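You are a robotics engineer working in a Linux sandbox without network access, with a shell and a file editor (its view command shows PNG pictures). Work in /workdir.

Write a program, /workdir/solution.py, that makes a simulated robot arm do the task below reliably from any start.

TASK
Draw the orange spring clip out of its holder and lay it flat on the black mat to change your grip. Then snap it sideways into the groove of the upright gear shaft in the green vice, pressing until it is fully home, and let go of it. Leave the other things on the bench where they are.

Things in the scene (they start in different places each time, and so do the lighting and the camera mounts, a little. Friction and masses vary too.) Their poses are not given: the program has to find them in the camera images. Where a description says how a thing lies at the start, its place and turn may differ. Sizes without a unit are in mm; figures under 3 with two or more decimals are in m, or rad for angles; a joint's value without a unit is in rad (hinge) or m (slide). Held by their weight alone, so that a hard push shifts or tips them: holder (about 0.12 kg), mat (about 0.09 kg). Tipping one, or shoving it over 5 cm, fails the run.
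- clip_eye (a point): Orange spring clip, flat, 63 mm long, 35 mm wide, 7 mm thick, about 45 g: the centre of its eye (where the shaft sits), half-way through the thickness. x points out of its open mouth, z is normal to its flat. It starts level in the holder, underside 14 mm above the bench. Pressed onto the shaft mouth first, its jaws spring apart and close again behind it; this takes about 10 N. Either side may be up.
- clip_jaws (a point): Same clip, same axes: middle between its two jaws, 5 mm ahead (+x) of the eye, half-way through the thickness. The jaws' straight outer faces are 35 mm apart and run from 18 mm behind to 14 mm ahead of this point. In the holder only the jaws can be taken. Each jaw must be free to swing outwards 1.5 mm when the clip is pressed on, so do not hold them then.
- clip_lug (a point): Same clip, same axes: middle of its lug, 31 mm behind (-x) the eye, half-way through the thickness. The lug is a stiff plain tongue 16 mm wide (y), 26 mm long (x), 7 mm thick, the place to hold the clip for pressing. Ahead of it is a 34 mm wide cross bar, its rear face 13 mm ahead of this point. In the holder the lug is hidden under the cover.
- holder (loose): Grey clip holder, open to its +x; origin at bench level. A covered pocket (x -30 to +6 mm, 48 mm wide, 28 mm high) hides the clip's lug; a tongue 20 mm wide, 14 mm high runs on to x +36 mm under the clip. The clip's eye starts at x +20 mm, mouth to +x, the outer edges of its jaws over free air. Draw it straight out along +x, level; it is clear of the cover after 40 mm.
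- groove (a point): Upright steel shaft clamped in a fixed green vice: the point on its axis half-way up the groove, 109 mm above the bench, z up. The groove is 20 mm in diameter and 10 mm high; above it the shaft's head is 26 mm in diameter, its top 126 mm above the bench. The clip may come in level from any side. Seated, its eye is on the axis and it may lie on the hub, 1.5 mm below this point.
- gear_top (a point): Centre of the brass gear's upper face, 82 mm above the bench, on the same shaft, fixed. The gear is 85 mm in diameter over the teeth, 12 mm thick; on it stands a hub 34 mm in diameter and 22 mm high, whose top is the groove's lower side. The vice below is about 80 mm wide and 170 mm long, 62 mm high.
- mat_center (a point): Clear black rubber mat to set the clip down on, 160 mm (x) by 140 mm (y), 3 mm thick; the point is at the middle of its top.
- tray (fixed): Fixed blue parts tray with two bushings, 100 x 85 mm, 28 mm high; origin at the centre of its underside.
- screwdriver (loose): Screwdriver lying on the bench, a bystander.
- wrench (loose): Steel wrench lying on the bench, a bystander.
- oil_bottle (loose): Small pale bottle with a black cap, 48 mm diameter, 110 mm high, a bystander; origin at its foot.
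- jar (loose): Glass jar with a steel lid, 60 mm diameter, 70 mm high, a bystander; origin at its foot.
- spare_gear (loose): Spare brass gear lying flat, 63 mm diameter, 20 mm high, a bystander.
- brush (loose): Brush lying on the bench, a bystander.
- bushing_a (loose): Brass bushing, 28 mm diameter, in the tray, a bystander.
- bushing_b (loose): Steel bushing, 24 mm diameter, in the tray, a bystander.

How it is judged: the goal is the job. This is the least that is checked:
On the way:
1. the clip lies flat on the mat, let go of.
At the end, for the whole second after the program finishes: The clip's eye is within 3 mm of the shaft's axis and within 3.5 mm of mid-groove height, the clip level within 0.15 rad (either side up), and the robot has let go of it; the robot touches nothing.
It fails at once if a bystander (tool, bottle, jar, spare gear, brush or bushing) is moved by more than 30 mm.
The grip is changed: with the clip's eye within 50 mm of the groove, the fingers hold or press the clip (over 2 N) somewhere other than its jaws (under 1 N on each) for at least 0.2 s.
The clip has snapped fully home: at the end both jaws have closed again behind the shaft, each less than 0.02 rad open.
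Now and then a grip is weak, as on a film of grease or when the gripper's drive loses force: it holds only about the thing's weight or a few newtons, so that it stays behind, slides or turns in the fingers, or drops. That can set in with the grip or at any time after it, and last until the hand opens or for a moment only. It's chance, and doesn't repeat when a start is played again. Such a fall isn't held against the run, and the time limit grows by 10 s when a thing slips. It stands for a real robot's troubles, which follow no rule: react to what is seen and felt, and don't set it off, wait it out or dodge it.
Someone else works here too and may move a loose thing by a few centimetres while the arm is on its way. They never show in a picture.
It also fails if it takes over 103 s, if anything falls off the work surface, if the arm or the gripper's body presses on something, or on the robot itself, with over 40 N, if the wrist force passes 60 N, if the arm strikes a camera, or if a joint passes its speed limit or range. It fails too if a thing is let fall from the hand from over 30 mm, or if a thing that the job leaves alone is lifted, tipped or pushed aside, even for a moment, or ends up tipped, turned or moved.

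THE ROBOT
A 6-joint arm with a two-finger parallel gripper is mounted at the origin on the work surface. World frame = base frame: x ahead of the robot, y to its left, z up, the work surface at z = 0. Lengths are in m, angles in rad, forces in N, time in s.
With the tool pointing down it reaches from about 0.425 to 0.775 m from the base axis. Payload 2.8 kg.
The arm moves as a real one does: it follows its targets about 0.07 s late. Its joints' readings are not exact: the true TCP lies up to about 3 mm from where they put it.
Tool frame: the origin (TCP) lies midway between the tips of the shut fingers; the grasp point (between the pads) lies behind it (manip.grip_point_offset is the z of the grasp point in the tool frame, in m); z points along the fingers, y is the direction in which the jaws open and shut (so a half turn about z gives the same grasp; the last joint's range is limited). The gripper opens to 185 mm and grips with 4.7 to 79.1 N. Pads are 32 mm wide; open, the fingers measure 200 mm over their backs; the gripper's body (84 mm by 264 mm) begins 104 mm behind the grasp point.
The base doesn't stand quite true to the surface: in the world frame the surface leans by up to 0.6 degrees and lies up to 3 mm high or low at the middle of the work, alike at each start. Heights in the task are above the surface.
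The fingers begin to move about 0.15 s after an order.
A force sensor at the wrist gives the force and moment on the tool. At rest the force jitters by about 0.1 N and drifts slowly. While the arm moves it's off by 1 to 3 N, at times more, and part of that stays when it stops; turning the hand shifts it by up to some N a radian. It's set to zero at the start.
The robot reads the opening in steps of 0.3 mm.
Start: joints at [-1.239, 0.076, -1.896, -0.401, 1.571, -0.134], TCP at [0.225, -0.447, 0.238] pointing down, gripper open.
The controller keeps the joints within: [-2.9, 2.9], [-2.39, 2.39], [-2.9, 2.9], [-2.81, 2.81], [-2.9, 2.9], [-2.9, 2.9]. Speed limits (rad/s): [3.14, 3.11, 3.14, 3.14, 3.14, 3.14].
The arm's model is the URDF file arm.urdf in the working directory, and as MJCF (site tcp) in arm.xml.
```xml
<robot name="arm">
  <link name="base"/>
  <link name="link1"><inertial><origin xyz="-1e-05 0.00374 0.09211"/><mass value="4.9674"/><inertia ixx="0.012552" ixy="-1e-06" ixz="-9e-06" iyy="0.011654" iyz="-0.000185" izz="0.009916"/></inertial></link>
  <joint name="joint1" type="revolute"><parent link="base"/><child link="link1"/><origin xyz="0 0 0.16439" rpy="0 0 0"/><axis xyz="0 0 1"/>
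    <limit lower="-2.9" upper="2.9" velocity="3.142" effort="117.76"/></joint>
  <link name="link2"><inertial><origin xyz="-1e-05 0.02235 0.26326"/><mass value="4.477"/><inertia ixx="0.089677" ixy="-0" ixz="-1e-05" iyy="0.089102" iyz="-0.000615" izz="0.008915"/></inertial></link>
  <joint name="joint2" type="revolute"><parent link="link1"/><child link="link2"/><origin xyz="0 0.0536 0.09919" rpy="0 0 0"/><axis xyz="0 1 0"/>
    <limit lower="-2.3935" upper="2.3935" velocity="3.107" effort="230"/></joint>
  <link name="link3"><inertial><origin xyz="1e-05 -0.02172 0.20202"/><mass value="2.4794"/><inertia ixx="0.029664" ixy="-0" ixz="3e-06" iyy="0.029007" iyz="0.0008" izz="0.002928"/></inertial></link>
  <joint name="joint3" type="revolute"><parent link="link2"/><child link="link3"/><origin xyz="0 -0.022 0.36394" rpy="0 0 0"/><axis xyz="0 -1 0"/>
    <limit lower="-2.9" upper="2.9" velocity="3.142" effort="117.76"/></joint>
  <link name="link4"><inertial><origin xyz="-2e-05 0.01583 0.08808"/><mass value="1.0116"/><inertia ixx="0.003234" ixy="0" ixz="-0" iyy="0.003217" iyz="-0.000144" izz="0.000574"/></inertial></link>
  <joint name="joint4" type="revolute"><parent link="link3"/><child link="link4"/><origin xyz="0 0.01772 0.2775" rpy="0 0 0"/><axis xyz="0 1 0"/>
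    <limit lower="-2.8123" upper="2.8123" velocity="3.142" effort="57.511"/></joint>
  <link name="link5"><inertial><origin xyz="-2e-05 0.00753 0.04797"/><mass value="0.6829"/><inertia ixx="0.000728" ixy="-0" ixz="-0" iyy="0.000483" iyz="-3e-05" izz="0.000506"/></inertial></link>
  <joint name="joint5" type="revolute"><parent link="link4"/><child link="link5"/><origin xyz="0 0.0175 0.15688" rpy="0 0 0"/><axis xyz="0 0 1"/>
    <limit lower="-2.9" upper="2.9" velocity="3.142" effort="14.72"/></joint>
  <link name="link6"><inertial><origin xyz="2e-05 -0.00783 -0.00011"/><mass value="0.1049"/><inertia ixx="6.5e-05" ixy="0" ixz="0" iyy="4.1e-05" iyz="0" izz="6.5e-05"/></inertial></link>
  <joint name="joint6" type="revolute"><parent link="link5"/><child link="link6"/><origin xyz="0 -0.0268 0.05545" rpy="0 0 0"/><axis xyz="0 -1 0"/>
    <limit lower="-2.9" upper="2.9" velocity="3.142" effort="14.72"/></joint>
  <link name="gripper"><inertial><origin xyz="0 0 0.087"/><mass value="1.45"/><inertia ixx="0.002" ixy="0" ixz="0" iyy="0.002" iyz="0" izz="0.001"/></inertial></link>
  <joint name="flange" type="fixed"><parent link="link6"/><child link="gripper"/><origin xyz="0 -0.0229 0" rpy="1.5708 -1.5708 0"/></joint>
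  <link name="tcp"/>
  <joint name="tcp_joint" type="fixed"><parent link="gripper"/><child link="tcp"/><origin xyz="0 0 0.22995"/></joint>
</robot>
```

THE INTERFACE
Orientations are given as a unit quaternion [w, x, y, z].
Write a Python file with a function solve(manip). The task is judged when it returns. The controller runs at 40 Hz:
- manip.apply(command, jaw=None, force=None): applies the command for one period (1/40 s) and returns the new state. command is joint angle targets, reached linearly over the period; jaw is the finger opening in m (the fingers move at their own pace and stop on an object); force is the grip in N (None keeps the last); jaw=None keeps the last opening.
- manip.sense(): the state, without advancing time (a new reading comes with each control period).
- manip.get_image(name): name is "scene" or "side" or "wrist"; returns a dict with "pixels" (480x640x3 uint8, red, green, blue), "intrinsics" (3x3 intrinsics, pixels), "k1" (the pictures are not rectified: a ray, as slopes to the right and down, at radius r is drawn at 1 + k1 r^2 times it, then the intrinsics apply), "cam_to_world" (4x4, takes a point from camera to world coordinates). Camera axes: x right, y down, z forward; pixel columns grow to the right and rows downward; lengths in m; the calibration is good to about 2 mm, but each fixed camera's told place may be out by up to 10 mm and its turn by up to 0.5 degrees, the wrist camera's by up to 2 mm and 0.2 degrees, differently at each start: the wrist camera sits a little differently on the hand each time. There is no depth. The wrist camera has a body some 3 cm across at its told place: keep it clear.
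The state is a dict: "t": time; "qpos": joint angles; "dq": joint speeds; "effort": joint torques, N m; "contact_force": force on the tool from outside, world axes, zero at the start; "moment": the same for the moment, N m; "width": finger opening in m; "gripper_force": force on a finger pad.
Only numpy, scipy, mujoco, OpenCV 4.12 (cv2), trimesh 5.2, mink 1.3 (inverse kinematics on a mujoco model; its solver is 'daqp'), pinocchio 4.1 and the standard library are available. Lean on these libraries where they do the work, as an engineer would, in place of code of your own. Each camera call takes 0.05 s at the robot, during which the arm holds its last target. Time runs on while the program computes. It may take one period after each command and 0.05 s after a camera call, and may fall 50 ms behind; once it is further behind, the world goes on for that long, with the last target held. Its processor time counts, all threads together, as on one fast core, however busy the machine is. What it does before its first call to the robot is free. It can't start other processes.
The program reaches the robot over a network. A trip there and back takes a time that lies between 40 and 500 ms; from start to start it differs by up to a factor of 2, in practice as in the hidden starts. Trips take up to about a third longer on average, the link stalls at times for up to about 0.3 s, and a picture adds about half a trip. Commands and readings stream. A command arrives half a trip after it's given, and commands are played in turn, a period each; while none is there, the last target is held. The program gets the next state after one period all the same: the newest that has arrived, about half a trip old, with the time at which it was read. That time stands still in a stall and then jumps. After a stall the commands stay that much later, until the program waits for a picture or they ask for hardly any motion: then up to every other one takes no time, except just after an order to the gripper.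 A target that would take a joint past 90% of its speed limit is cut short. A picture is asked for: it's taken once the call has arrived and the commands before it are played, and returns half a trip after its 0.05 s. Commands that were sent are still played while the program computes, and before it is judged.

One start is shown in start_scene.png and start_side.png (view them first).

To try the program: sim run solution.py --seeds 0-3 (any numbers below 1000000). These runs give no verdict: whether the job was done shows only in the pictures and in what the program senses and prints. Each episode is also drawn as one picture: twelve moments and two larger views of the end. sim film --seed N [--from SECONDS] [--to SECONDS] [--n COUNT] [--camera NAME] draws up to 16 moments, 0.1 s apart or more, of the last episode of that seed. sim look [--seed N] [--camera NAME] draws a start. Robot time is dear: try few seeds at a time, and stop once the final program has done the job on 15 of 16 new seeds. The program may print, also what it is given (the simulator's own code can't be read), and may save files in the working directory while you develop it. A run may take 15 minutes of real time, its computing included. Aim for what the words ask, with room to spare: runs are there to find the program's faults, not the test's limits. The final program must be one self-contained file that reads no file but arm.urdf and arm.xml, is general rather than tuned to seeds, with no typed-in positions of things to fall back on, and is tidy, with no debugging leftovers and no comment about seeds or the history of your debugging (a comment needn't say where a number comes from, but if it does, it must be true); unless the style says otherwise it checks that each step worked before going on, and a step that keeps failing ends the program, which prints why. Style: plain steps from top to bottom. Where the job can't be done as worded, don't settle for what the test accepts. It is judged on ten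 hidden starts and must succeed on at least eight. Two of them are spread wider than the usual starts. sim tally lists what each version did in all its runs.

```bash
cd /workdir; ls -la; cat arm.xml; sim --help; nproc
```

View /workdir/start_scene.png

View /workdir/start_side.png

```text
total 884
drwxr-xr-x  3 agent agent   4096 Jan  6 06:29 .
drwxr-xr-x 23 root  root    4096 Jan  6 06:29 ..
-rw-r--r--  1 agent agent   3038 Jan  1  1970 arm.urdf
-rw-r--r--  1 agent agent   2077 Jan  1  1970 arm.xml
drwxr-xr-x  2 agent agent   4096 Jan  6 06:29 pics
-rw-r--r--  1 agent agent 481123 Jan  1  1970 start_scene.png
-rw-r--r--  1 agent agent 399784 Jan  1  1970 start_side.png
<mujoco model="arm">
  <compiler angle="radian" eulerseq="XYZ"/>
  <worldbody>
    <body name="link1" pos="0 0 0.16439" euler="0 0 0">
      <joint name="joint1" axis="0 0 1" range="-2.9 2.9" armature="2.72"/>
      <inertial pos="-1e-05 0.00374 0.09211" mass="4.9674" fullinertia="0.012552 0.011654 0.009916 -1e-06 -9e-06 -0.000185"/>
      <body name="link2" pos="0 0.0536 0.09919" euler="0 0 0">
        <joint name="joint2" axis="0 1 0" range="-2.3935 2.3935" armature="7.1"/>
        <inertial pos="-1e-05 0.02235 0.26326" mass="4.477" fullinertia="0.089677 0.089102 0.008915 -0 -1e-05 -0.000615"/>
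        <body name="link3" pos="0 -0.022 0.36394" euler="0 0 0">
          <joint name="joint3" axis="0 -1 0" range="-2.9 2.9" armature="2.46"/>
          <inertial pos="1e-05 -0.02172 0.20202" mass="2.4794" fullinertia="0.029664 0.029007 0.002928 -0 3e-06 0.0008"/>
          <body name="link4" pos="0 0.01772 0.2775" euler="0 0 0">
            <joint name="joint4" axis="0 1 0" range="-2.8123 2.8123" armature="0.282"/>
            <inertial pos="-2e-05 0.01583 0.08808" mass="1.0116" fullinertia="0.003234 0.003217 0.000574 0 -0 -0.000144"/>
            <body name="link5" pos="0 0.0175 0.15688" euler="0 0 0">
              <joint name="joint5" axis="0 0 1" range="-2.9 2.9" armature="0.105"/>
              <inertial pos="-2e-05 0.00753 0.04797" mass="0.6829" fullinertia="0.000728 0.000483 0.000506 -0 -0 -3e-05"/>
              <body name="link6" pos="0 -0.0268 0.05545" euler="0 0 0">
                <joint name="joint6" axis="0 -1 0" range="-2.9 2.9" armature="0.0966"/>
                <inertial pos="2e-05 -0.00783 -0.00011" mass="0.1049" fullinertia="6.5e-05 4.1e-05 6.5e-05 0 0 0"/>
                <body name="gripper" pos="0 -0.0229 0" euler="1.5708 -1.5708 0">
                  <inertial pos="0 0 0.087" mass="1.45" diaginertia="0.002 0.002 0.001"/>
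                  <site name="tcp" pos="0 0 0.22995"/>
                </body>
              </body>
            </body>
          </body>
        </body>
      </body>
    </body>
  </worldbody>
</mujoco>usage: sim [-h] {run,look,film,tally} ...

positional arguments:
  {run,look,film,tally}

options:
  -h, --help            show this help message and exit
4
```

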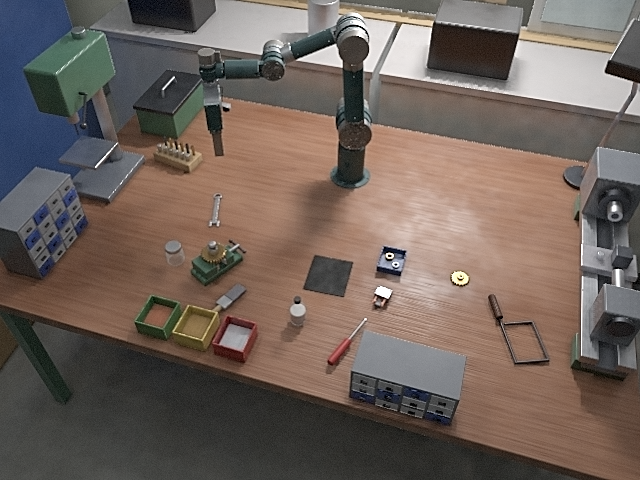

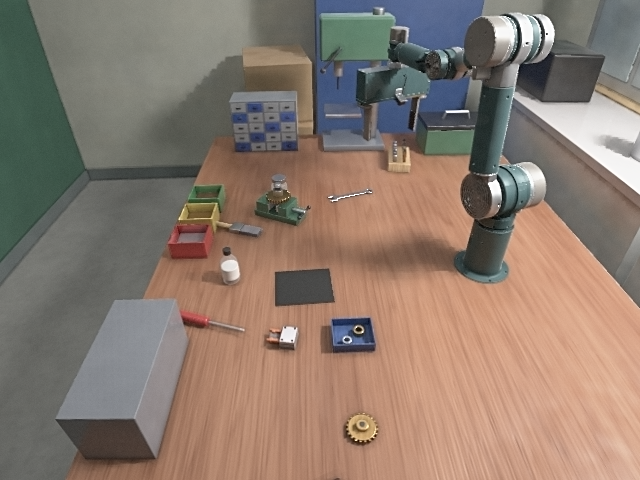

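```bash
cd /workdir; for c in run look film tally; do sim $c --help; done; ls pics; python -V; for s in 1 2 3 4 5 6; do sim look --seed $s; done; ls pics
```

```text
usage: sim run [-h] [--seeds SEEDS] [--film] program

positional arguments:
  program

options:
  -h, --help     show this help message and exit
  --seeds SEEDS
  --film
usage: sim look [-h] [--seed SEED] [--camera CAMERA]

options:
  -h, --help       show this help message and exit
  --seed SEED
  --camera CAMERA
usage: sim film [-h] [--seed SEED] [--from START] [--to STOP] [--n N]
                [--camera CAMERA]

options:
  -h, --help       show this help message and exit
  --seed SEED
  --from START
  --to STOP
  --n N
  --camera CAMERA
usage: sim tally [-h] [program]

positional arguments:
  program

options:
  -h, --help  show this help message and exit
Python 3.13.15
picture: /workdir/pics/look_1.png
picture: /workdir/pics/look_2.png
picture: /workdir/pics/look_3.png
picture: /workdir/pics/look_4.png
picture: /workdir/pics/look_5.png
picture: /workdir/pics/look_6.png
look_1.png
look_2.png
look_3.png
look_4.png
look_5.png
look_6.png
```

```bash
cd /workdir; python -c "
import cv2,numpy as np
I=[cv2.imread(f'pics/look_{i}.png') for i in range(1,7)]
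print(I[0].shape)
cv2.imwrite('m.png',np.vstack([np.hstack(I[:3]),np.hstack(I[3:])]))"
```

View /workdir/m.png

```text
(480, 640, 3)
```

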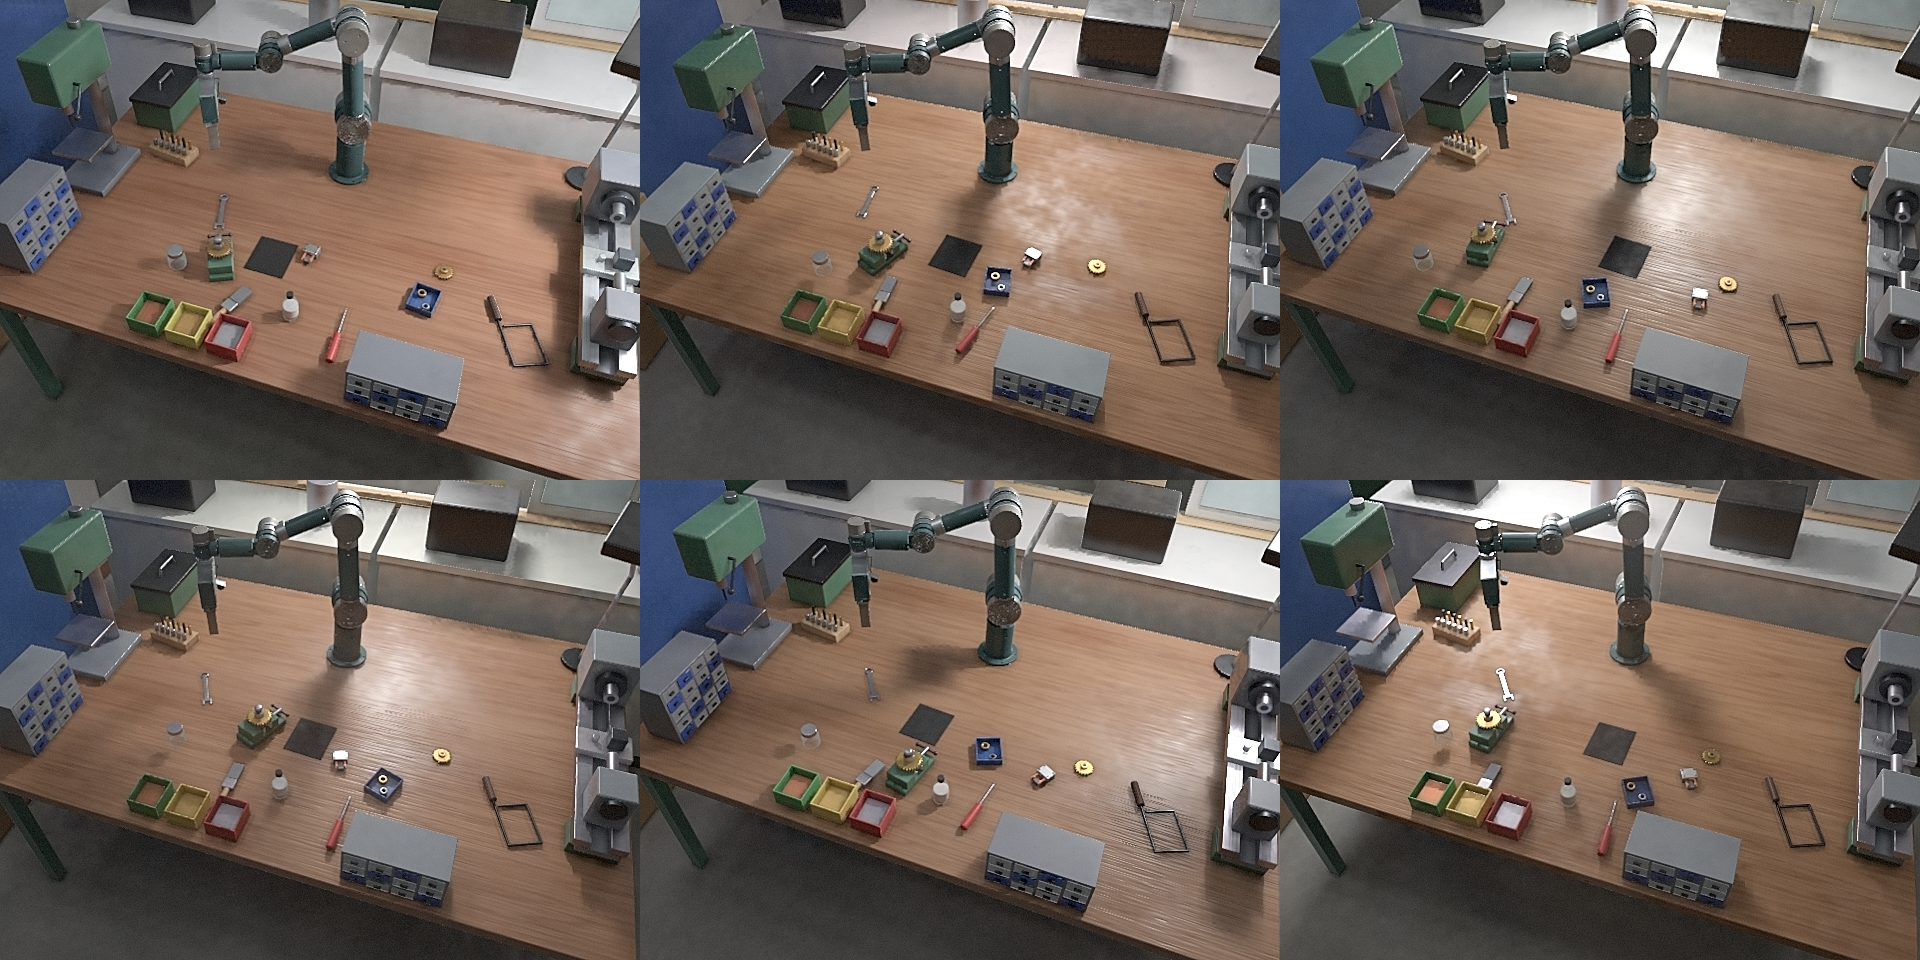

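```bash
cd /workdir; mkdir -p d; cat > probe.py <<'E'
import numpy as np, mujoco, pickle, time
np.set_printoptions(precision=4,suppress=True,linewidth=150)
M=mujoco.MjModel.from_xml_path('arm.xml');D=mujoco.MjData(M)
def fk(q):
    D.qpos[:]=q;mujoco.mj_kinematics(M,D);T=np.eye(4);T[:3,:3]=D.site_xmat[0].reshape(3,3);T[:3,3]=D.site_xpos[0];return T
def solve(m):
    s=m.sense();print(s,m.grip_point_offset,[a for a in dir(m) if a[0]!='_'])
    print(fk(s['qpos']))
    out={}
    for n in ['scene','side','wrist']:
        im=m.get_image(n);out[n]=im
        print(n,m.sense()['t'],{k:v for k,v in im.items() if k!='pixels'})
    print(np.linalg.inv(fk(s['qpos']))@im['cam_to_world'])
    q0=np.array(s['qpos'])
    for k,d in enumerate([0.5,1.0,1.5]):
        for i in range(40):
            u=(i+1)/40;u=u*u*(3-2*u)
            q=q0.copy();q[0]+=d-0.5+0.5*u
            s=m.apply(q)
            if k==0: print(s['t'],q[0],s['qpos'][0],s['contact_force'])
        for i in range(10): s=m.apply(q)
        out['w%d'%k]=m.get_image('wrist')
    for i in range(60):
        s=m.apply(q,jaw=0.02);print(s['t'],s['width'],s['contact_force'])
    out['w3']=m.get_image('wrist')
    pickle.dump(out,open('d/probe.pkl','wb'))
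E
time sim run probe.py --seeds 0; python -c "
import cv2,numpy as np,pickle
o=pickle.load(open('d/probe.pkl','rb'))
I=[o[k]['pixels'][...,::-1] for k in ['w0','w1','w2','w3']]
cv2.imwrite('m.png',np.vstack([np.hstack(I[:2]),np.hstack(I[2:])]))"
```

View /workdir/m.png

```text
seed 0: ran (10.02 s)
  peaks (forces smoothed over 0.04 s; joint_speed as a share of its limit): {'wrist_N': 2.2, 'joint_speed': 0.24}
  printed:
    {'t': 0.0, 'qpos': array([-1.239 ,  0.0767, -1.8964, -0.4005,  1.5708, -0.134 ]), 'dq': array([ 0.0012, -0.0006, -0.002 , -0.0003, -0.0018, -0.    ]), 'effort': array([ -0.1384, -20.5138,  23.7427,  -5.4107,  -0.012 ,   0.0036]), 'contact_force': array([0., 0., 0.]), 'moment': array([-0.    , -0.0005,  0.0003]), 'gripper_force': 0.0, 'width': 0.184667} -0.0115 ['Unreachable', 'apply', 'get_image', 'grip_point_offset', 'sense']
    [[ 0.4491 -0.8935 -0.0006  0.2244]
     [-0.8935 -0.4491  0.0018 -0.4463]
     [-0.0019 -0.0003 -1.      0.2377]
     [ 0.      0.      0.      1.    ]]
    scene 0.3417 {'intrinsics': array([[586.4739,   0.    , 308.9944],
           [  0.    , 586.4739, 244.8028],
           [  0.    ,   0.    ,   1.    ]]), 'k1': -0.021054030422002986, 'cam_to_world': array([[-0.3362,  0.692 , -0.6389,  1.7359],
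           [ 0.9417,  0.2554, -0.2189,  0.4293],
           [ 0.0117, -0.6752, -0.7375,  1.5289],
           [ 0.    ,  0.    ,  0.    ,  1.    ]])}
    side 0.825 {'intrinsics': array([[411.1693,   0.    , 318.5392],
           [  0.    , 411.1693, 239.4257],
           [  0.    ,   0.    ,   1.    ]]), 'k1': -0.057054515846151906, 'cam_to_world': array([[-0.9997, -0.0226,  0.0074,  0.5   ],
           [-0.0192,  0.586 , -0.8101,  0.907 ],
           [ 0.014 , -0.81  , -0.5863,  0.7527],
           [ 0.    ,  0.    ,  0.    ,  1.    ]])}
    wrist 1.3 {'intrinsics': array([[478.033 ,   0.    , 316.9441],
           [  0.    , 478.033 , 235.7864],
           [  0.    ,   0.    ,   1.    ]]), 'k1': -0.07544853045802238, 'cam_to_world': array([[-0.8932, -0.4401, -0.0922,  0.2432],
           [-0.4497,  0.8738,  0.185 , -0.513 ],
           [-0.0009,  0.2067, -0.9784,  0.4483],
           [ 0.    ,  0.    ,  0.    ,  1.    ]])}
    [[ 0.0006 -0.9788 -0.2048  0.0677]
     [ 1.      0.0007 -0.0005  0.0131]
     [ 0.0006 -0.2048  0.9788 -0.2108]
     [ 0.      0.      0.      1.    ]]
    1.325 -1.2380802874115042 -1.238996860501053 [-0.0315 -0.0798 -0.1757]
    1.3667 -1.2353771624115042 -1.2389936770893717 [-0.1102  0.0816 -0.1019]
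    1.375 -1.230986537411504 -1.2390022562665197 [ 0.0443 -0.0837 -0.1325]
    1.4 -1.2250021624115042 -1.2389890097373573 [ 0.0016 -0.0271 -0.1772]
    1.4333 -1.2175177874115042 -1.2389905519560989 [-0.0293 -0.1333 -0.103 ]
    1.4667 -1.2086271624115041 -1.239000973342439 [-0.0382  0.0144 -0.0949]
    1.4917 -1.1984240374115043 -1.2389860403485295 [-0.0369 -0.0766 -0.1865]
    1.5167 -1.1870021624115041 -1.2389872712553727 [-0.059  -0.0613 -0.1472]
    1.5333 -1.1744552874115042 -1.2389908535615093 [-0.0403 -0.0206 -0.1263]
    1.5417 -1.1608771624115042 -1.238993679670334 [ 0.0548 -0.0801 -0.1816]
    1.5667 -1.1463615374115042 -1.2390005694921498 [-0.0127 -0.0815 -0.1568]
    1.6167 -1.131002162411504 -1.2390007108231218 [-0.0454 -0.1142 -0.1441]
    1.625 -1.1148927874115042 -1.2389927801410183 [-0.042  -0.0746 -0.0257]
    1.65 -1.098127162411504 -1.2389822365339218 [-0.0162  0.0645 -0.1096]
    1.6917 -1.0807990374115042 -1.2388645641148808 [-1.2275 -0.7499 -0.2745]
    1.7 -1.0630021624115042 -1.2386309515730252 [-1.4529 -0.7994 -0.1469]
    1.7167 -1.0448302874115043 -1.2377586092996156 [-1.3203 -0.1372 -0.2418]
    1.7417 -1.0263771624115041 -1.2352144908877725 [-1.6741 -0.6693 -0.0195]
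    1.7917 -1.0077365374115042 -1.2249250336182564 [-3.1078 -0.5938 -0.5693]
    1.8167 -0.9890021624115042 -1.217228305071715 [-1.2217 -0.0764 -0.9713]
    1.825 -0.9702677874115042 -1.2144762851742492 [-0.1756  0.2376  0.0535]
    1.85 -0.9516271624115041 -1.2057744254660436 [-0.8885 -1.2899 -0.5793]
    1.8917 -0.9331740374115043 -1.1886061777708505 [-0.2882 -0.8968  0.2886]
    1.9167 -0.9150021624115041 -1.1764710095493094 [-0.3082 -1.0038  0.5315]
    1.9417 -0.8972052874115042 -1.1630621594453519 [ 0.4784 -1.1232 -0.5187]
    1.9583 -0.8798771624115042 -1.1535137846183126 [ 0.1406 -2.3143 -0.3076]
    1.9833 -0.8631115374115041 -1.138381877060134 [-1.2663 -1.3552  0.1649]
    2.0167 -0.8470021624115043 -1.1169142385616204 [-0.7626 -1.0984  0.1174]
    2.0417 -0.8316427874115042 -1.1000025829963578 [ 0.8241 -0.1701 -0.4534]
    2.0667 -0.8171271624115042 -1.0825089167366155 [-0.4021 -1.5786 -0.624 ]
    2.1 -0.8035490374115042 -1.058480471982981 [-1.1226 -0.3665  1.4041]
    2.1167 -0.7910021624115041 -1.0462204650007938 [-1.5419 -0.953   1.5258]
    2.1333 -0.7795802874115042 -1.0341894515251187 [0.908  1.7348 0.9585]
    2.1583 -0.7693771624115042 -1.017127495973011 [-1.9549 -0.4943 -0.7628]
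    2.1917 -0.7604865374115042 -0.9942772322564417 [-2.1859 -0.6162 -0.3341]
    2.2083 -0.7530021624115042 -0.9825065420136819 [-3.2935 -1.0655  0.1811]
    2.2333 -0.7470177874115042 -0.9644571247522359 [-0.9139  0.2284  0.6113]
    2.2667 -0.7426271624115042 -0.9400454813025908 [-0.6665  0.8579  1.0979]
    2.2833 -0.7399240374115041 -0.9278326417538121 [1.043  1.6204 0.7267]
    2.3 -0.7390021624115042 -0.9157068065693689 [-0.3511  1.6617  1.3106]
    6.6167 0.184667 [-2.6681 -1.4253 -0.1362]
    6.625 0.184667 [-2.7504 -1.6753 -0.095 ]
    6.65 0.184667 [-2.4115 -1.8032 -0.2271]
    6.6833 0.184667 [-2.2058 -1.7988 -0.0274]
    6.7083 0.184667 [-2.3661 -1.6815 -0.0343]
    6.7333 0.184667 [-2.5538 -1.7852 -0.0548]
    6.7583 0.184667 [-2.59   -1.7218 -0.0544]
    6.7833 0.184667 [-2.6835 -1.6919 -0.2055]
    6.8083 0.184667 [-2.5585 -1.8425 -0.1967]
    6.825 0.184667 [-2.4806 -1.6788 -0.1182]
    6.8417 0.184667 [-2.5981 -1.6726 -0.1201]
    6.8583 0.184667 [-2.6579 -1.6768 -0.1061]
    6.8833 0.184667 [-2.6099 -1.5646 -0.0627]
    6.9417 0.184667 [-2.6614 -1.5134 -0.1316]
    6.95 0.184667 [-2.7266 -1.5253 -0.0378]
    6.975 0.184667 [-2.6876 -1.5522 -0.0911]
    6.9917 0.184667 [-2.5721 -1.5407 -0.074 ]
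    7.0167 0.184667 [-2.7416 -1.5576 -0.157 ]
    7.0583 0.183113 [-2.6736 -1.5739 -0.1577]
    7.075 0.181559 [-2.6652 -1.5629 -0.1635]
    7.1 0.17819200000000002 [-2.6873 -1.4719 -0.1366]
    7.1333 0.173012 [-2.7581 -1.5411 -0.1989]
    7.1583 0.168609 [-2.6863 -1.4753 -0.0679]
    7.1833 0.164206 [-2.8294 -1.5016 -0.1247]
    7.1917 0.162652 [-2.6535 -1.549  -0.0817]
    7.2167 0.15799 [-2.7419 -1.5523 -0.1818]
    7.2583 0.150479 [-2.746  -1.5665 -0.1541]
    7.2917 0.144263 [-2.7538 -1.4392 -0.2245]
    7.3167 0.139342 [-2.7146 -1.5767 -0.1766]
    7.325 0.137788 [-2.6356 -1.5133 -0.1137]
    7.35 0.133126 [-2.6353 -1.4462 -0.0594]
    7.3833 0.12691 [-2.6218 -1.6523 -0.1564]
    7.4083 0.12224800000000001 [-2.7814 -1.5998 -0.1152]
    7.4333 0.11758600000000001 [-2.6521 -1.5528 -0.1531]
    7.4583 0.112924 [-2.7357 -1.5268 -0.1169]
    7.4833 0.108262 [-2.6454 -1.5122 -0.1866]
    7.5 0.104895 [-2.6858 -1.643  -0.1376]
    7.525 0.100233 [-2.6666 -1.5638 -0.2123]
    7.5667 0.092463 [-2.6778 -1.5734 -0.1224]
    7.575 0.090909 [-2.6498 -1.5176 -0.1596]
    7.6 0.086247 [-2.73   -1.5935 -0.1329]
    7.6333 0.080031 [-2.6493 -1.5861 -0.1108]
    7.6583 0.075369 [-2.669  -1.4808 -0.173 ]
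    7.6833 0.070448 [-2.7195 -1.5803 -0.1519]
    7.7083 0.065786 [-2.7273 -1.5687 -0.1417]
    7.7333 0.061124000000000005 [-2.6326 -1.5177 -0.1044]
    7.7417 0.059570000000000005 [-2.6615 -1.5408 -0.1442]
    7.7667 0.054908 [-2.6475 -1.583  -0.1653]
    7.8 0.048692 [-2.6118 -1.5047 -0.1782]
    7.8333 0.042476 [-2.7347 -1.5537 -0.101 ]
    7.8583 0.037555 [-2.6995 -1.5814 -0.1805]
    7.8833 0.032893 [-2.7004 -1.6931 -0.1285]
    7.9167 0.026936 [-2.6961 -1.4077 -0.1683]
    7.9417 0.024087 [-2.6706 -1.4688 -0.1294]
    7.9583 0.022792 [-2.7068 -1.5674 -0.1376]
    7.9833 0.021756 [-2.6448 -1.5678 -0.2301]
    7.9917 0.021497000000000002 [-2.6718 -1.5946 -0.1936]
    8.0167 0.020720000000000002 [-2.6579 -1.5946 -0.1072]
    8.0583 0.020461 [-2.6298 -1.5367 -0.2314]
    8.0833 0.020202 [-2.6039 -1.5427 -0.1766]
seed 0 drawn, picture: /workdir/pics/film_1_0.png
1 run

real	0m11.883s
user	0m0.025s
sys	0m0.004s
```

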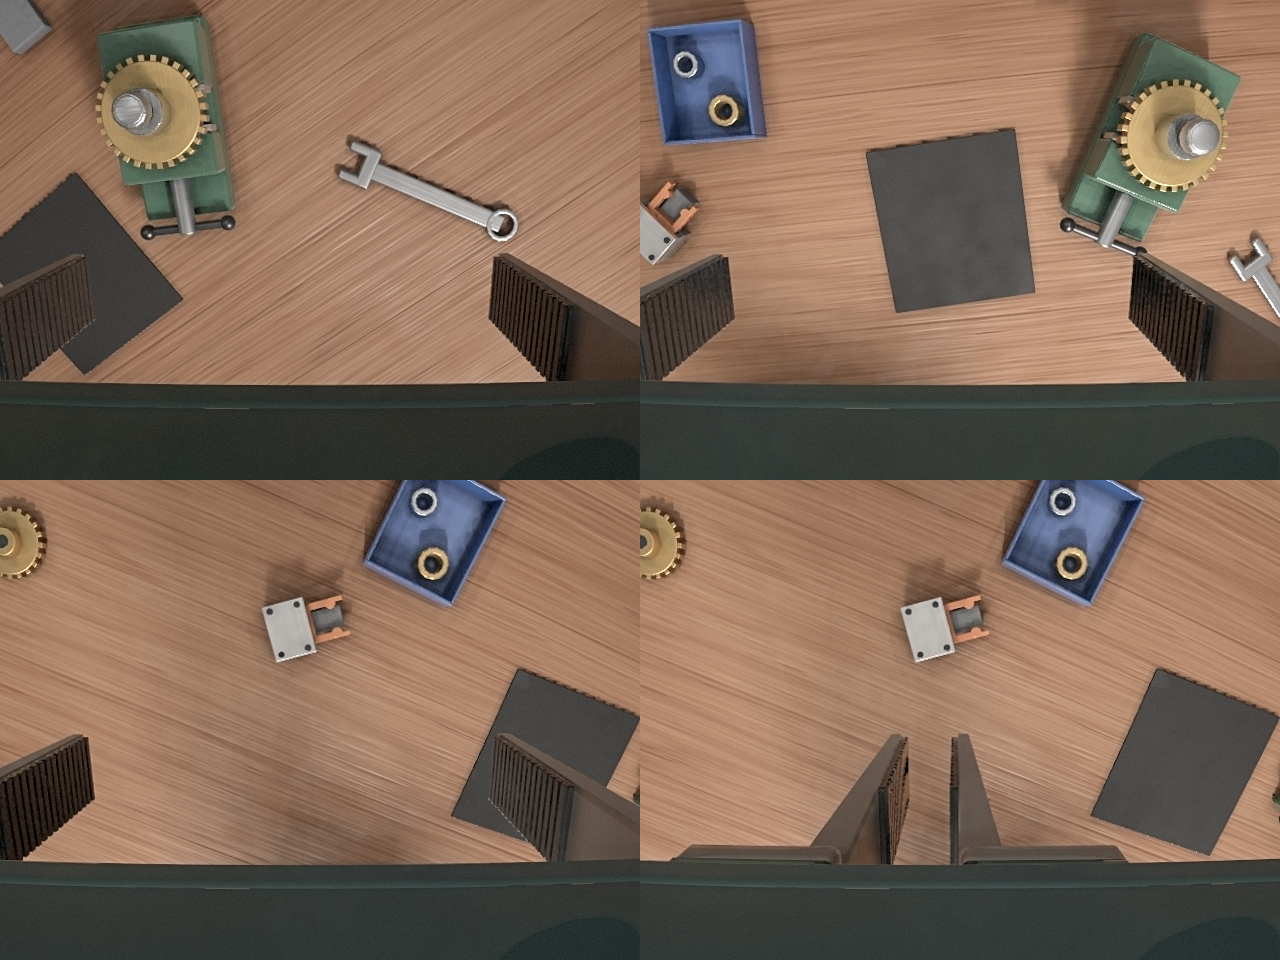

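```bash
cd /workdir; python -c "
import cv2,numpy as np,pickle
o=pickle.load(open('d/probe.pkl','rb'))
a=o['w2']['pixels'][90:210,240:380];b=o['w1']['pixels'][65:200,470:610][:120]
cv2.imwrite('m.png',cv2.resize(np.hstack([a,b])[...,::-1],None,fx=6,fy=6,interpolation=cv2.INTER_CUBIC))
im=o['w2'];print(im['pixels'][120,322:340],im['pixels'][200,300:305])
def bp(im,u,v,z):
    p=cv2.undistortPoints(np.array([[[u,v]]],float),im['intrinsics'],np.array([im['k1'],0,0,0]))[0,0];T=im['cam_to_world'];d=T[:3,:3]@[*p,1];return T[:3,3]+d*(z-T[2,3])/d[2]
print(bp(im,330,138,.021),bp(im,289,149,.028),bp(o['w1'],310,220,.003),bp(o['w1'],560,135,.126),bp(o['w0'],131,110,.126))
"; for s in 1 2 5 6; do sim look --seed $s --camera side; done; ls pics
```

View /workdir/m.png

```text
[[172 123  97]
 [184 133 106]
 [193 140 112]
 [185 130 101]
 [196 139 109]
 [204 145 113]
 [203 142 110]
 [209 146 113]
 [209 144 111]
 [212 147 113]
 [211 146 112]
 [211 148 114]
 [208 147 115]
 [208 151 121]
 [208 155 127]
 [193 144 117]
 [169 124  99]
 [144 101  78]] [[163 128 104]
 [163 128 104]
 [162 127 103]
 [157 122  98]
 [158 123 100]]
[0.53000831 0.1959665  0.021     ] [0.5075967  0.22524597 0.028     ] [ 0.48541055 -0.05764227  0.003     ] [ 0.54737416 -0.23585628  0.126     ] [ 0.54420341 -0.24094257  0.126     ]
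picture: /workdir/pics/look_7.png
picture: /workdir/pics/look_8.png
picture: /workdir/pics/look_9.png
picture: /workdir/pics/look_10.png
film_1_0.png
look_1.png
look_10.png
look_2.png
look_3.png
look_4.png
look_5.png
look_6.png
look_7.png
look_8.png
look_9.png
```

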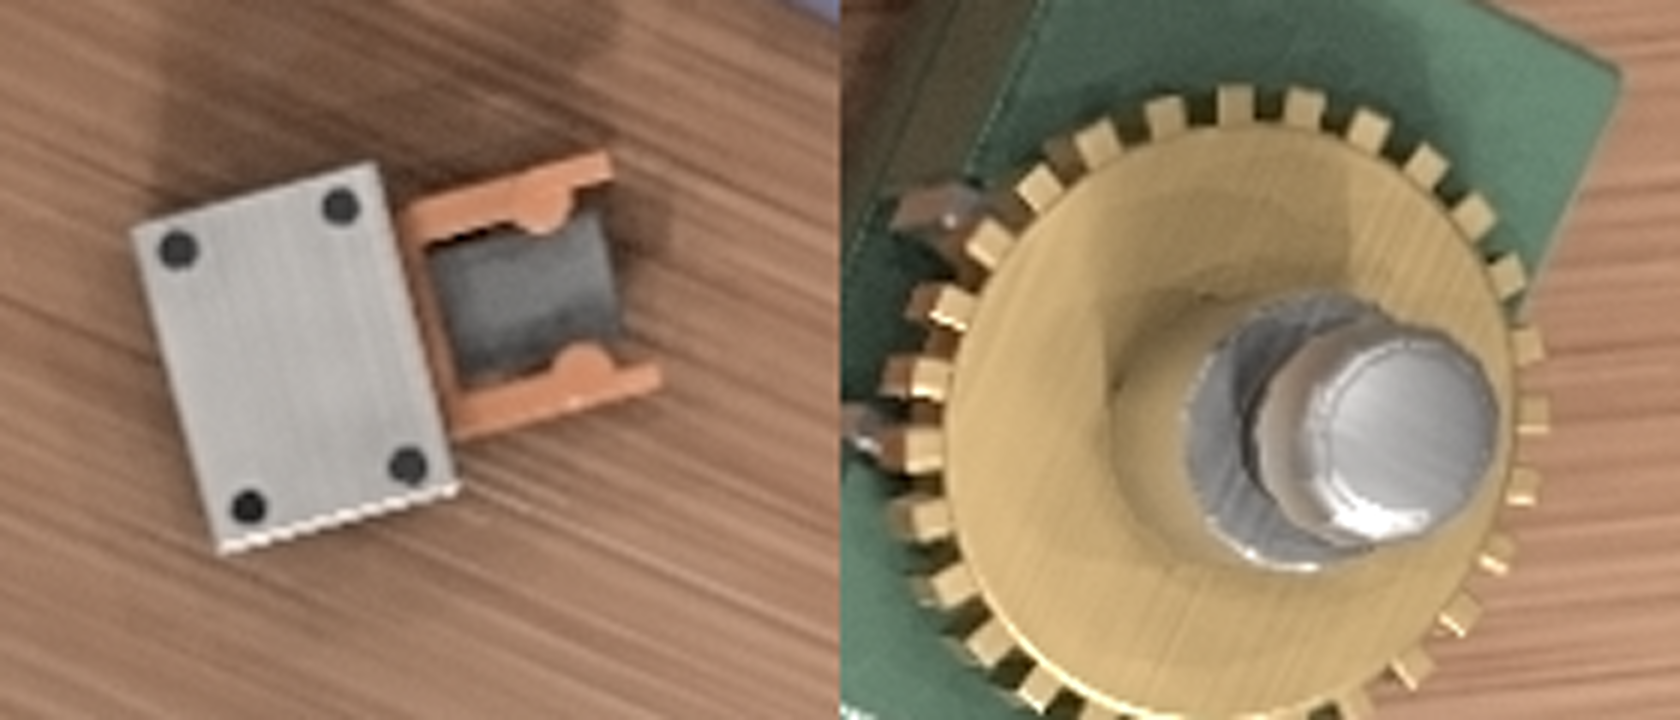

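```bash
cd /workdir; cat > lib0.py <<'E'
import numpy as np, mujoco, mink, pickle, cv2
from scipy.spatial.transform import Rotation
np.set_printoptions(precision=4,suppress=True,linewidth=170)
M=mujoco.MjModel.from_xml_path('arm.xml');C=mink.Configuration(M);D=mujoco.MjData(M)
task=mink.FrameTask('tcp','site',1.0,0.3)
def fk(q):
    D.qpos[:]=q;mujoco.mj_kinematics(M,D);T=np.eye(4);T[:3,:3]=D.site_xmat[0].reshape(3,3);T[:3,3]=D.site_xpos[0];return T
def tool(p):
    c,s=np.cos(p[3]),np.sin(p[3]);T=np.eye(4);T[:3,:3]=[[c,s,0],[s,-c,0],[0,0,-1]];T[:3,3]=p[:3];return T
def ik(p,q):
    C.update(q);task.set_target(mink.SE3.from_matrix(tool(p)))
    for i in range(10):
        v=mink.solve_ik(C,[task],1.0,'daqp',damping=1e-8);C.integrate_inplace(v,1.0)
        if abs(v).max()<1e-4:break
    return C.q.copy()
def pose(q):
    T=fk(q);return np.r_[T[:3,3],np.arctan2(T[1,0],T[0,0])]
class R:
    def __init__(s,m):
        s.m=m;s.s=m.sense();s.q=np.array(s.s['qpos']);s.p=pose(s.q);s.out={};s.log=[]
    def step(s,p,**k):
        s.p=np.array(p,float);s.q=ik(s.p,s.q);s.s=s.m.apply(s.q,**k)
        s.log.append(np.r_[s.s['t'],s.p,pose(s.s['qpos']),s.s['contact_force'],s.s['width'],s.s['gripper_force'],s.s['moment']])
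    def move(s,p,T,**k):
        p0=s.p.copy();n=int(T*40)
        for i in range(n):
            u=(i+1)/n;u=u**3*(10-15*u+6*u*u);s.step(p0+(np.array(p)-p0)*u,**k);k={}
    def wait(s,T,**k): s.move(s.p,T,**k)
    def snap(s,n):
        s.wait(0.3);im=s.m.get_image('wrist');s.wait(0.1);im['q']=np.array(s.s['qpos']);im['qc']=s.q;s.out[n]=im
        print(n,s.s['t'],'err',(pose(im['q'])-s.p)*1000,'cam',(np.linalg.inv(fk(im['q']))@im['cam_to_world'])[:3,3]*1000,s.s['width'],s.s['gripper_force'],s.s['contact_force'])
    def touch(s,zmin,th=3):
        s.wait(0.8);f0=s.s['contact_force'].copy()
        while s.p[2]>zmin:
            s.move(s.p-[0,0,.0005,0],.1);s.wait(.65);f=s.s['contact_force']-f0
            print('  z',s.p[2],pose(s.s['qpos'])[2],f)
            if f[2]>th:return s.p[2]
E
cat lib0.py > probe.py; cat >> probe.py <<'E'
def solve(m):
  r=R(m)
  try:
    r.move([.52,-.1,.25,0],2.5,jaw=.06)
    c=np.array([.53,.196]);yaw=-0.885;u=np.array([np.cos(yaw),np.sin(yaw)])
    r.move([*c,.15,yaw],2);r.snap('h150')
    r.move([*(c-.03*u),.06,yaw],1);r.snap('h60')
    r.move([*c,.06,yaw+1.57],1.5);r.snap('h60b')
    r.move([*c,.06,yaw+3.14],1.5);r.snap('h60c')
    r.move([.485,-.058,.06,0],3,jaw=0.0);r.snap('mat')
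    r.move([.485,-.058,.010,0],1);r.touch(-.005,15);r.snap('matt')
    r.move([.485,-.058,.16,0],1)
    r.move([.546-.068*np.cos(-.4),-.238-.068*np.sin(-.4),.16,-.4],1.5);r.snap('v')
    r.move(r.p-[0,0,.03,0],1);r.snap('v2')
  finally: pickle.dump((r.out,np.array(r.log)),open('d/probe2.pkl','wb'))
E
cat > show.py <<'E'
import cv2,numpy as np,pickle,sys
o,_=pickle.load(open(sys.argv[1],'rb'))
ks=sys.argv[2:] or list(o)
I=[cv2.putText(o[k]['pixels'][:400,:,::-1].copy(),str(k),(5,395),0,.7,(255,255,255),2) for k in ks]
while len(I)%3:I.append(I[0]*0)
cv2.imwrite('m.png',np.vstack([np.hstack(I[i:i+3]) for i in range(0,len(I),3)]))
E
sim run probe.py --seeds 0; python show.py d/probe2.pkl
```

View /workdir/m.png

```text
seed 0: ran (39.68 s)
  peaks (forces smoothed over 0.04 s; joint_speed as a share of its limit): {'wrist_N': 23.95, 'joint_speed': 0.64}
  printed:
    h150 5.2417 err [-0.078   0.0681  0.0395  0.1908] cam [  67.4742   13.1786 -210.0392] 0.060088 0.0 [-0.7922 -0.0695 -0.1149]
    h60 7.1583 err [-0.004  -0.1848 -0.4974 -0.3307] cam [  67.5929   12.9212 -210.4918] 0.060088 0.0 [-0.6504  0.4013  0.1627]
    h60b 9.55 err [-0.0294 -0.0111  0.0396 -0.1375] cam [  67.4831   12.3732 -210.513 ] 0.060088 0.0 [-2.8029 -2.1864  0.0199]
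    h60c 11.9417 err [-0.0008 -0.0341 -0.0152 -0.0029] cam [  67.5206   13.1192 -210.255 ] 0.060088 0.0 [-0.6534 -4.1541 -0.1438]
    mat 15.8417 err [ 0.0068  0.0418 -0.0037  0.0559] cam [  67.5338   13.1102 -210.2004] 0.000518 0.0 [-2.3586 -0.7219 -0.0725]
      z 0.009500000000000001 0.009762827451771261 [ 0.1446 -0.0491  0.227 ]
      z 0.009000000000000001 0.00878829994601818 [ 0.2187 -0.2021  0.0879]
      z 0.0085 0.008509695687372448 [0.2903 0.0854 0.3301]
      z 0.008 0.007804286026069224 [ 0.3695 -0.0991  0.1949]
      z 0.0075 0.007636984654147416 [0.1469 0.0352 0.3141]
      z 0.006999999999999999 0.00694159508892872 [0.1173 0.1241 0.2768]
      z 0.006499999999999999 0.006683148428635155 [0.2667 0.1313 0.1226]
      z 0.005999999999999998 0.0057304590350266416 [0.0762 0.0134 0.1066]
      z 0.005499999999999998 0.005563869310973191 [0.1925 0.1157 0.0685]
      z 0.0049999999999999975 0.004862700622160737 [0.0876 0.1284 0.0585]
      z 0.004499999999999997 0.004588103951976424 [0.0968 0.0951 0.1411]
      z 0.003999999999999997 0.003877218500632107 [-0.0485  0.0175  0.0193]
      z 0.0034999999999999966 0.0037092715851020086 [ 0.0729  0.0651 -0.0341]
      z 0.0029999999999999966 0.002791225476861753 [-0.0324  0.2363  0.0557]
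      z 0.0024999999999999966 0.002524806602514751 [0.2376 0.4197 0.1607]
      z 0.0019999999999999966 0.0017794472597856825 [ 0.1784  0.2898 -0.063 ]
      z 0.0014999999999999966 0.001705436742712535 [-0.0482  0.281   1.2751]
      z 0.0009999999999999966 0.0015702588858262922 [-8.4974  2.2239 14.5149]
      z 0.0004999999999999965 0.0015260118568756476 [-11.6152   2.992   20.6501]
    matt 32.7833 err [ 0.7417 -0.3582  1.0248 -0.3506] cam [  67.5202   13.1063 -210.245 ] 0.000518 10.180909309128765 [-14.0246   2.0486  20.6223]
    v 36.1667 err [ 0.0129  0.004   0.0393 -0.007 ] cam [  67.5161   13.1196 -210.2311] 0.000518 0.0 [-1.6387 -0.1747  0.1285]
    v2 38.075 err [ 0.0101  0.0087 -0.1456 -0.0118] cam [  67.5132   13.1196 -210.2327] 0.000518 0.0 [-1.5045 -0.2073  0.2818]
seed 0 drawn, picture: /workdir/pics/film_2_0.png
1 run
```

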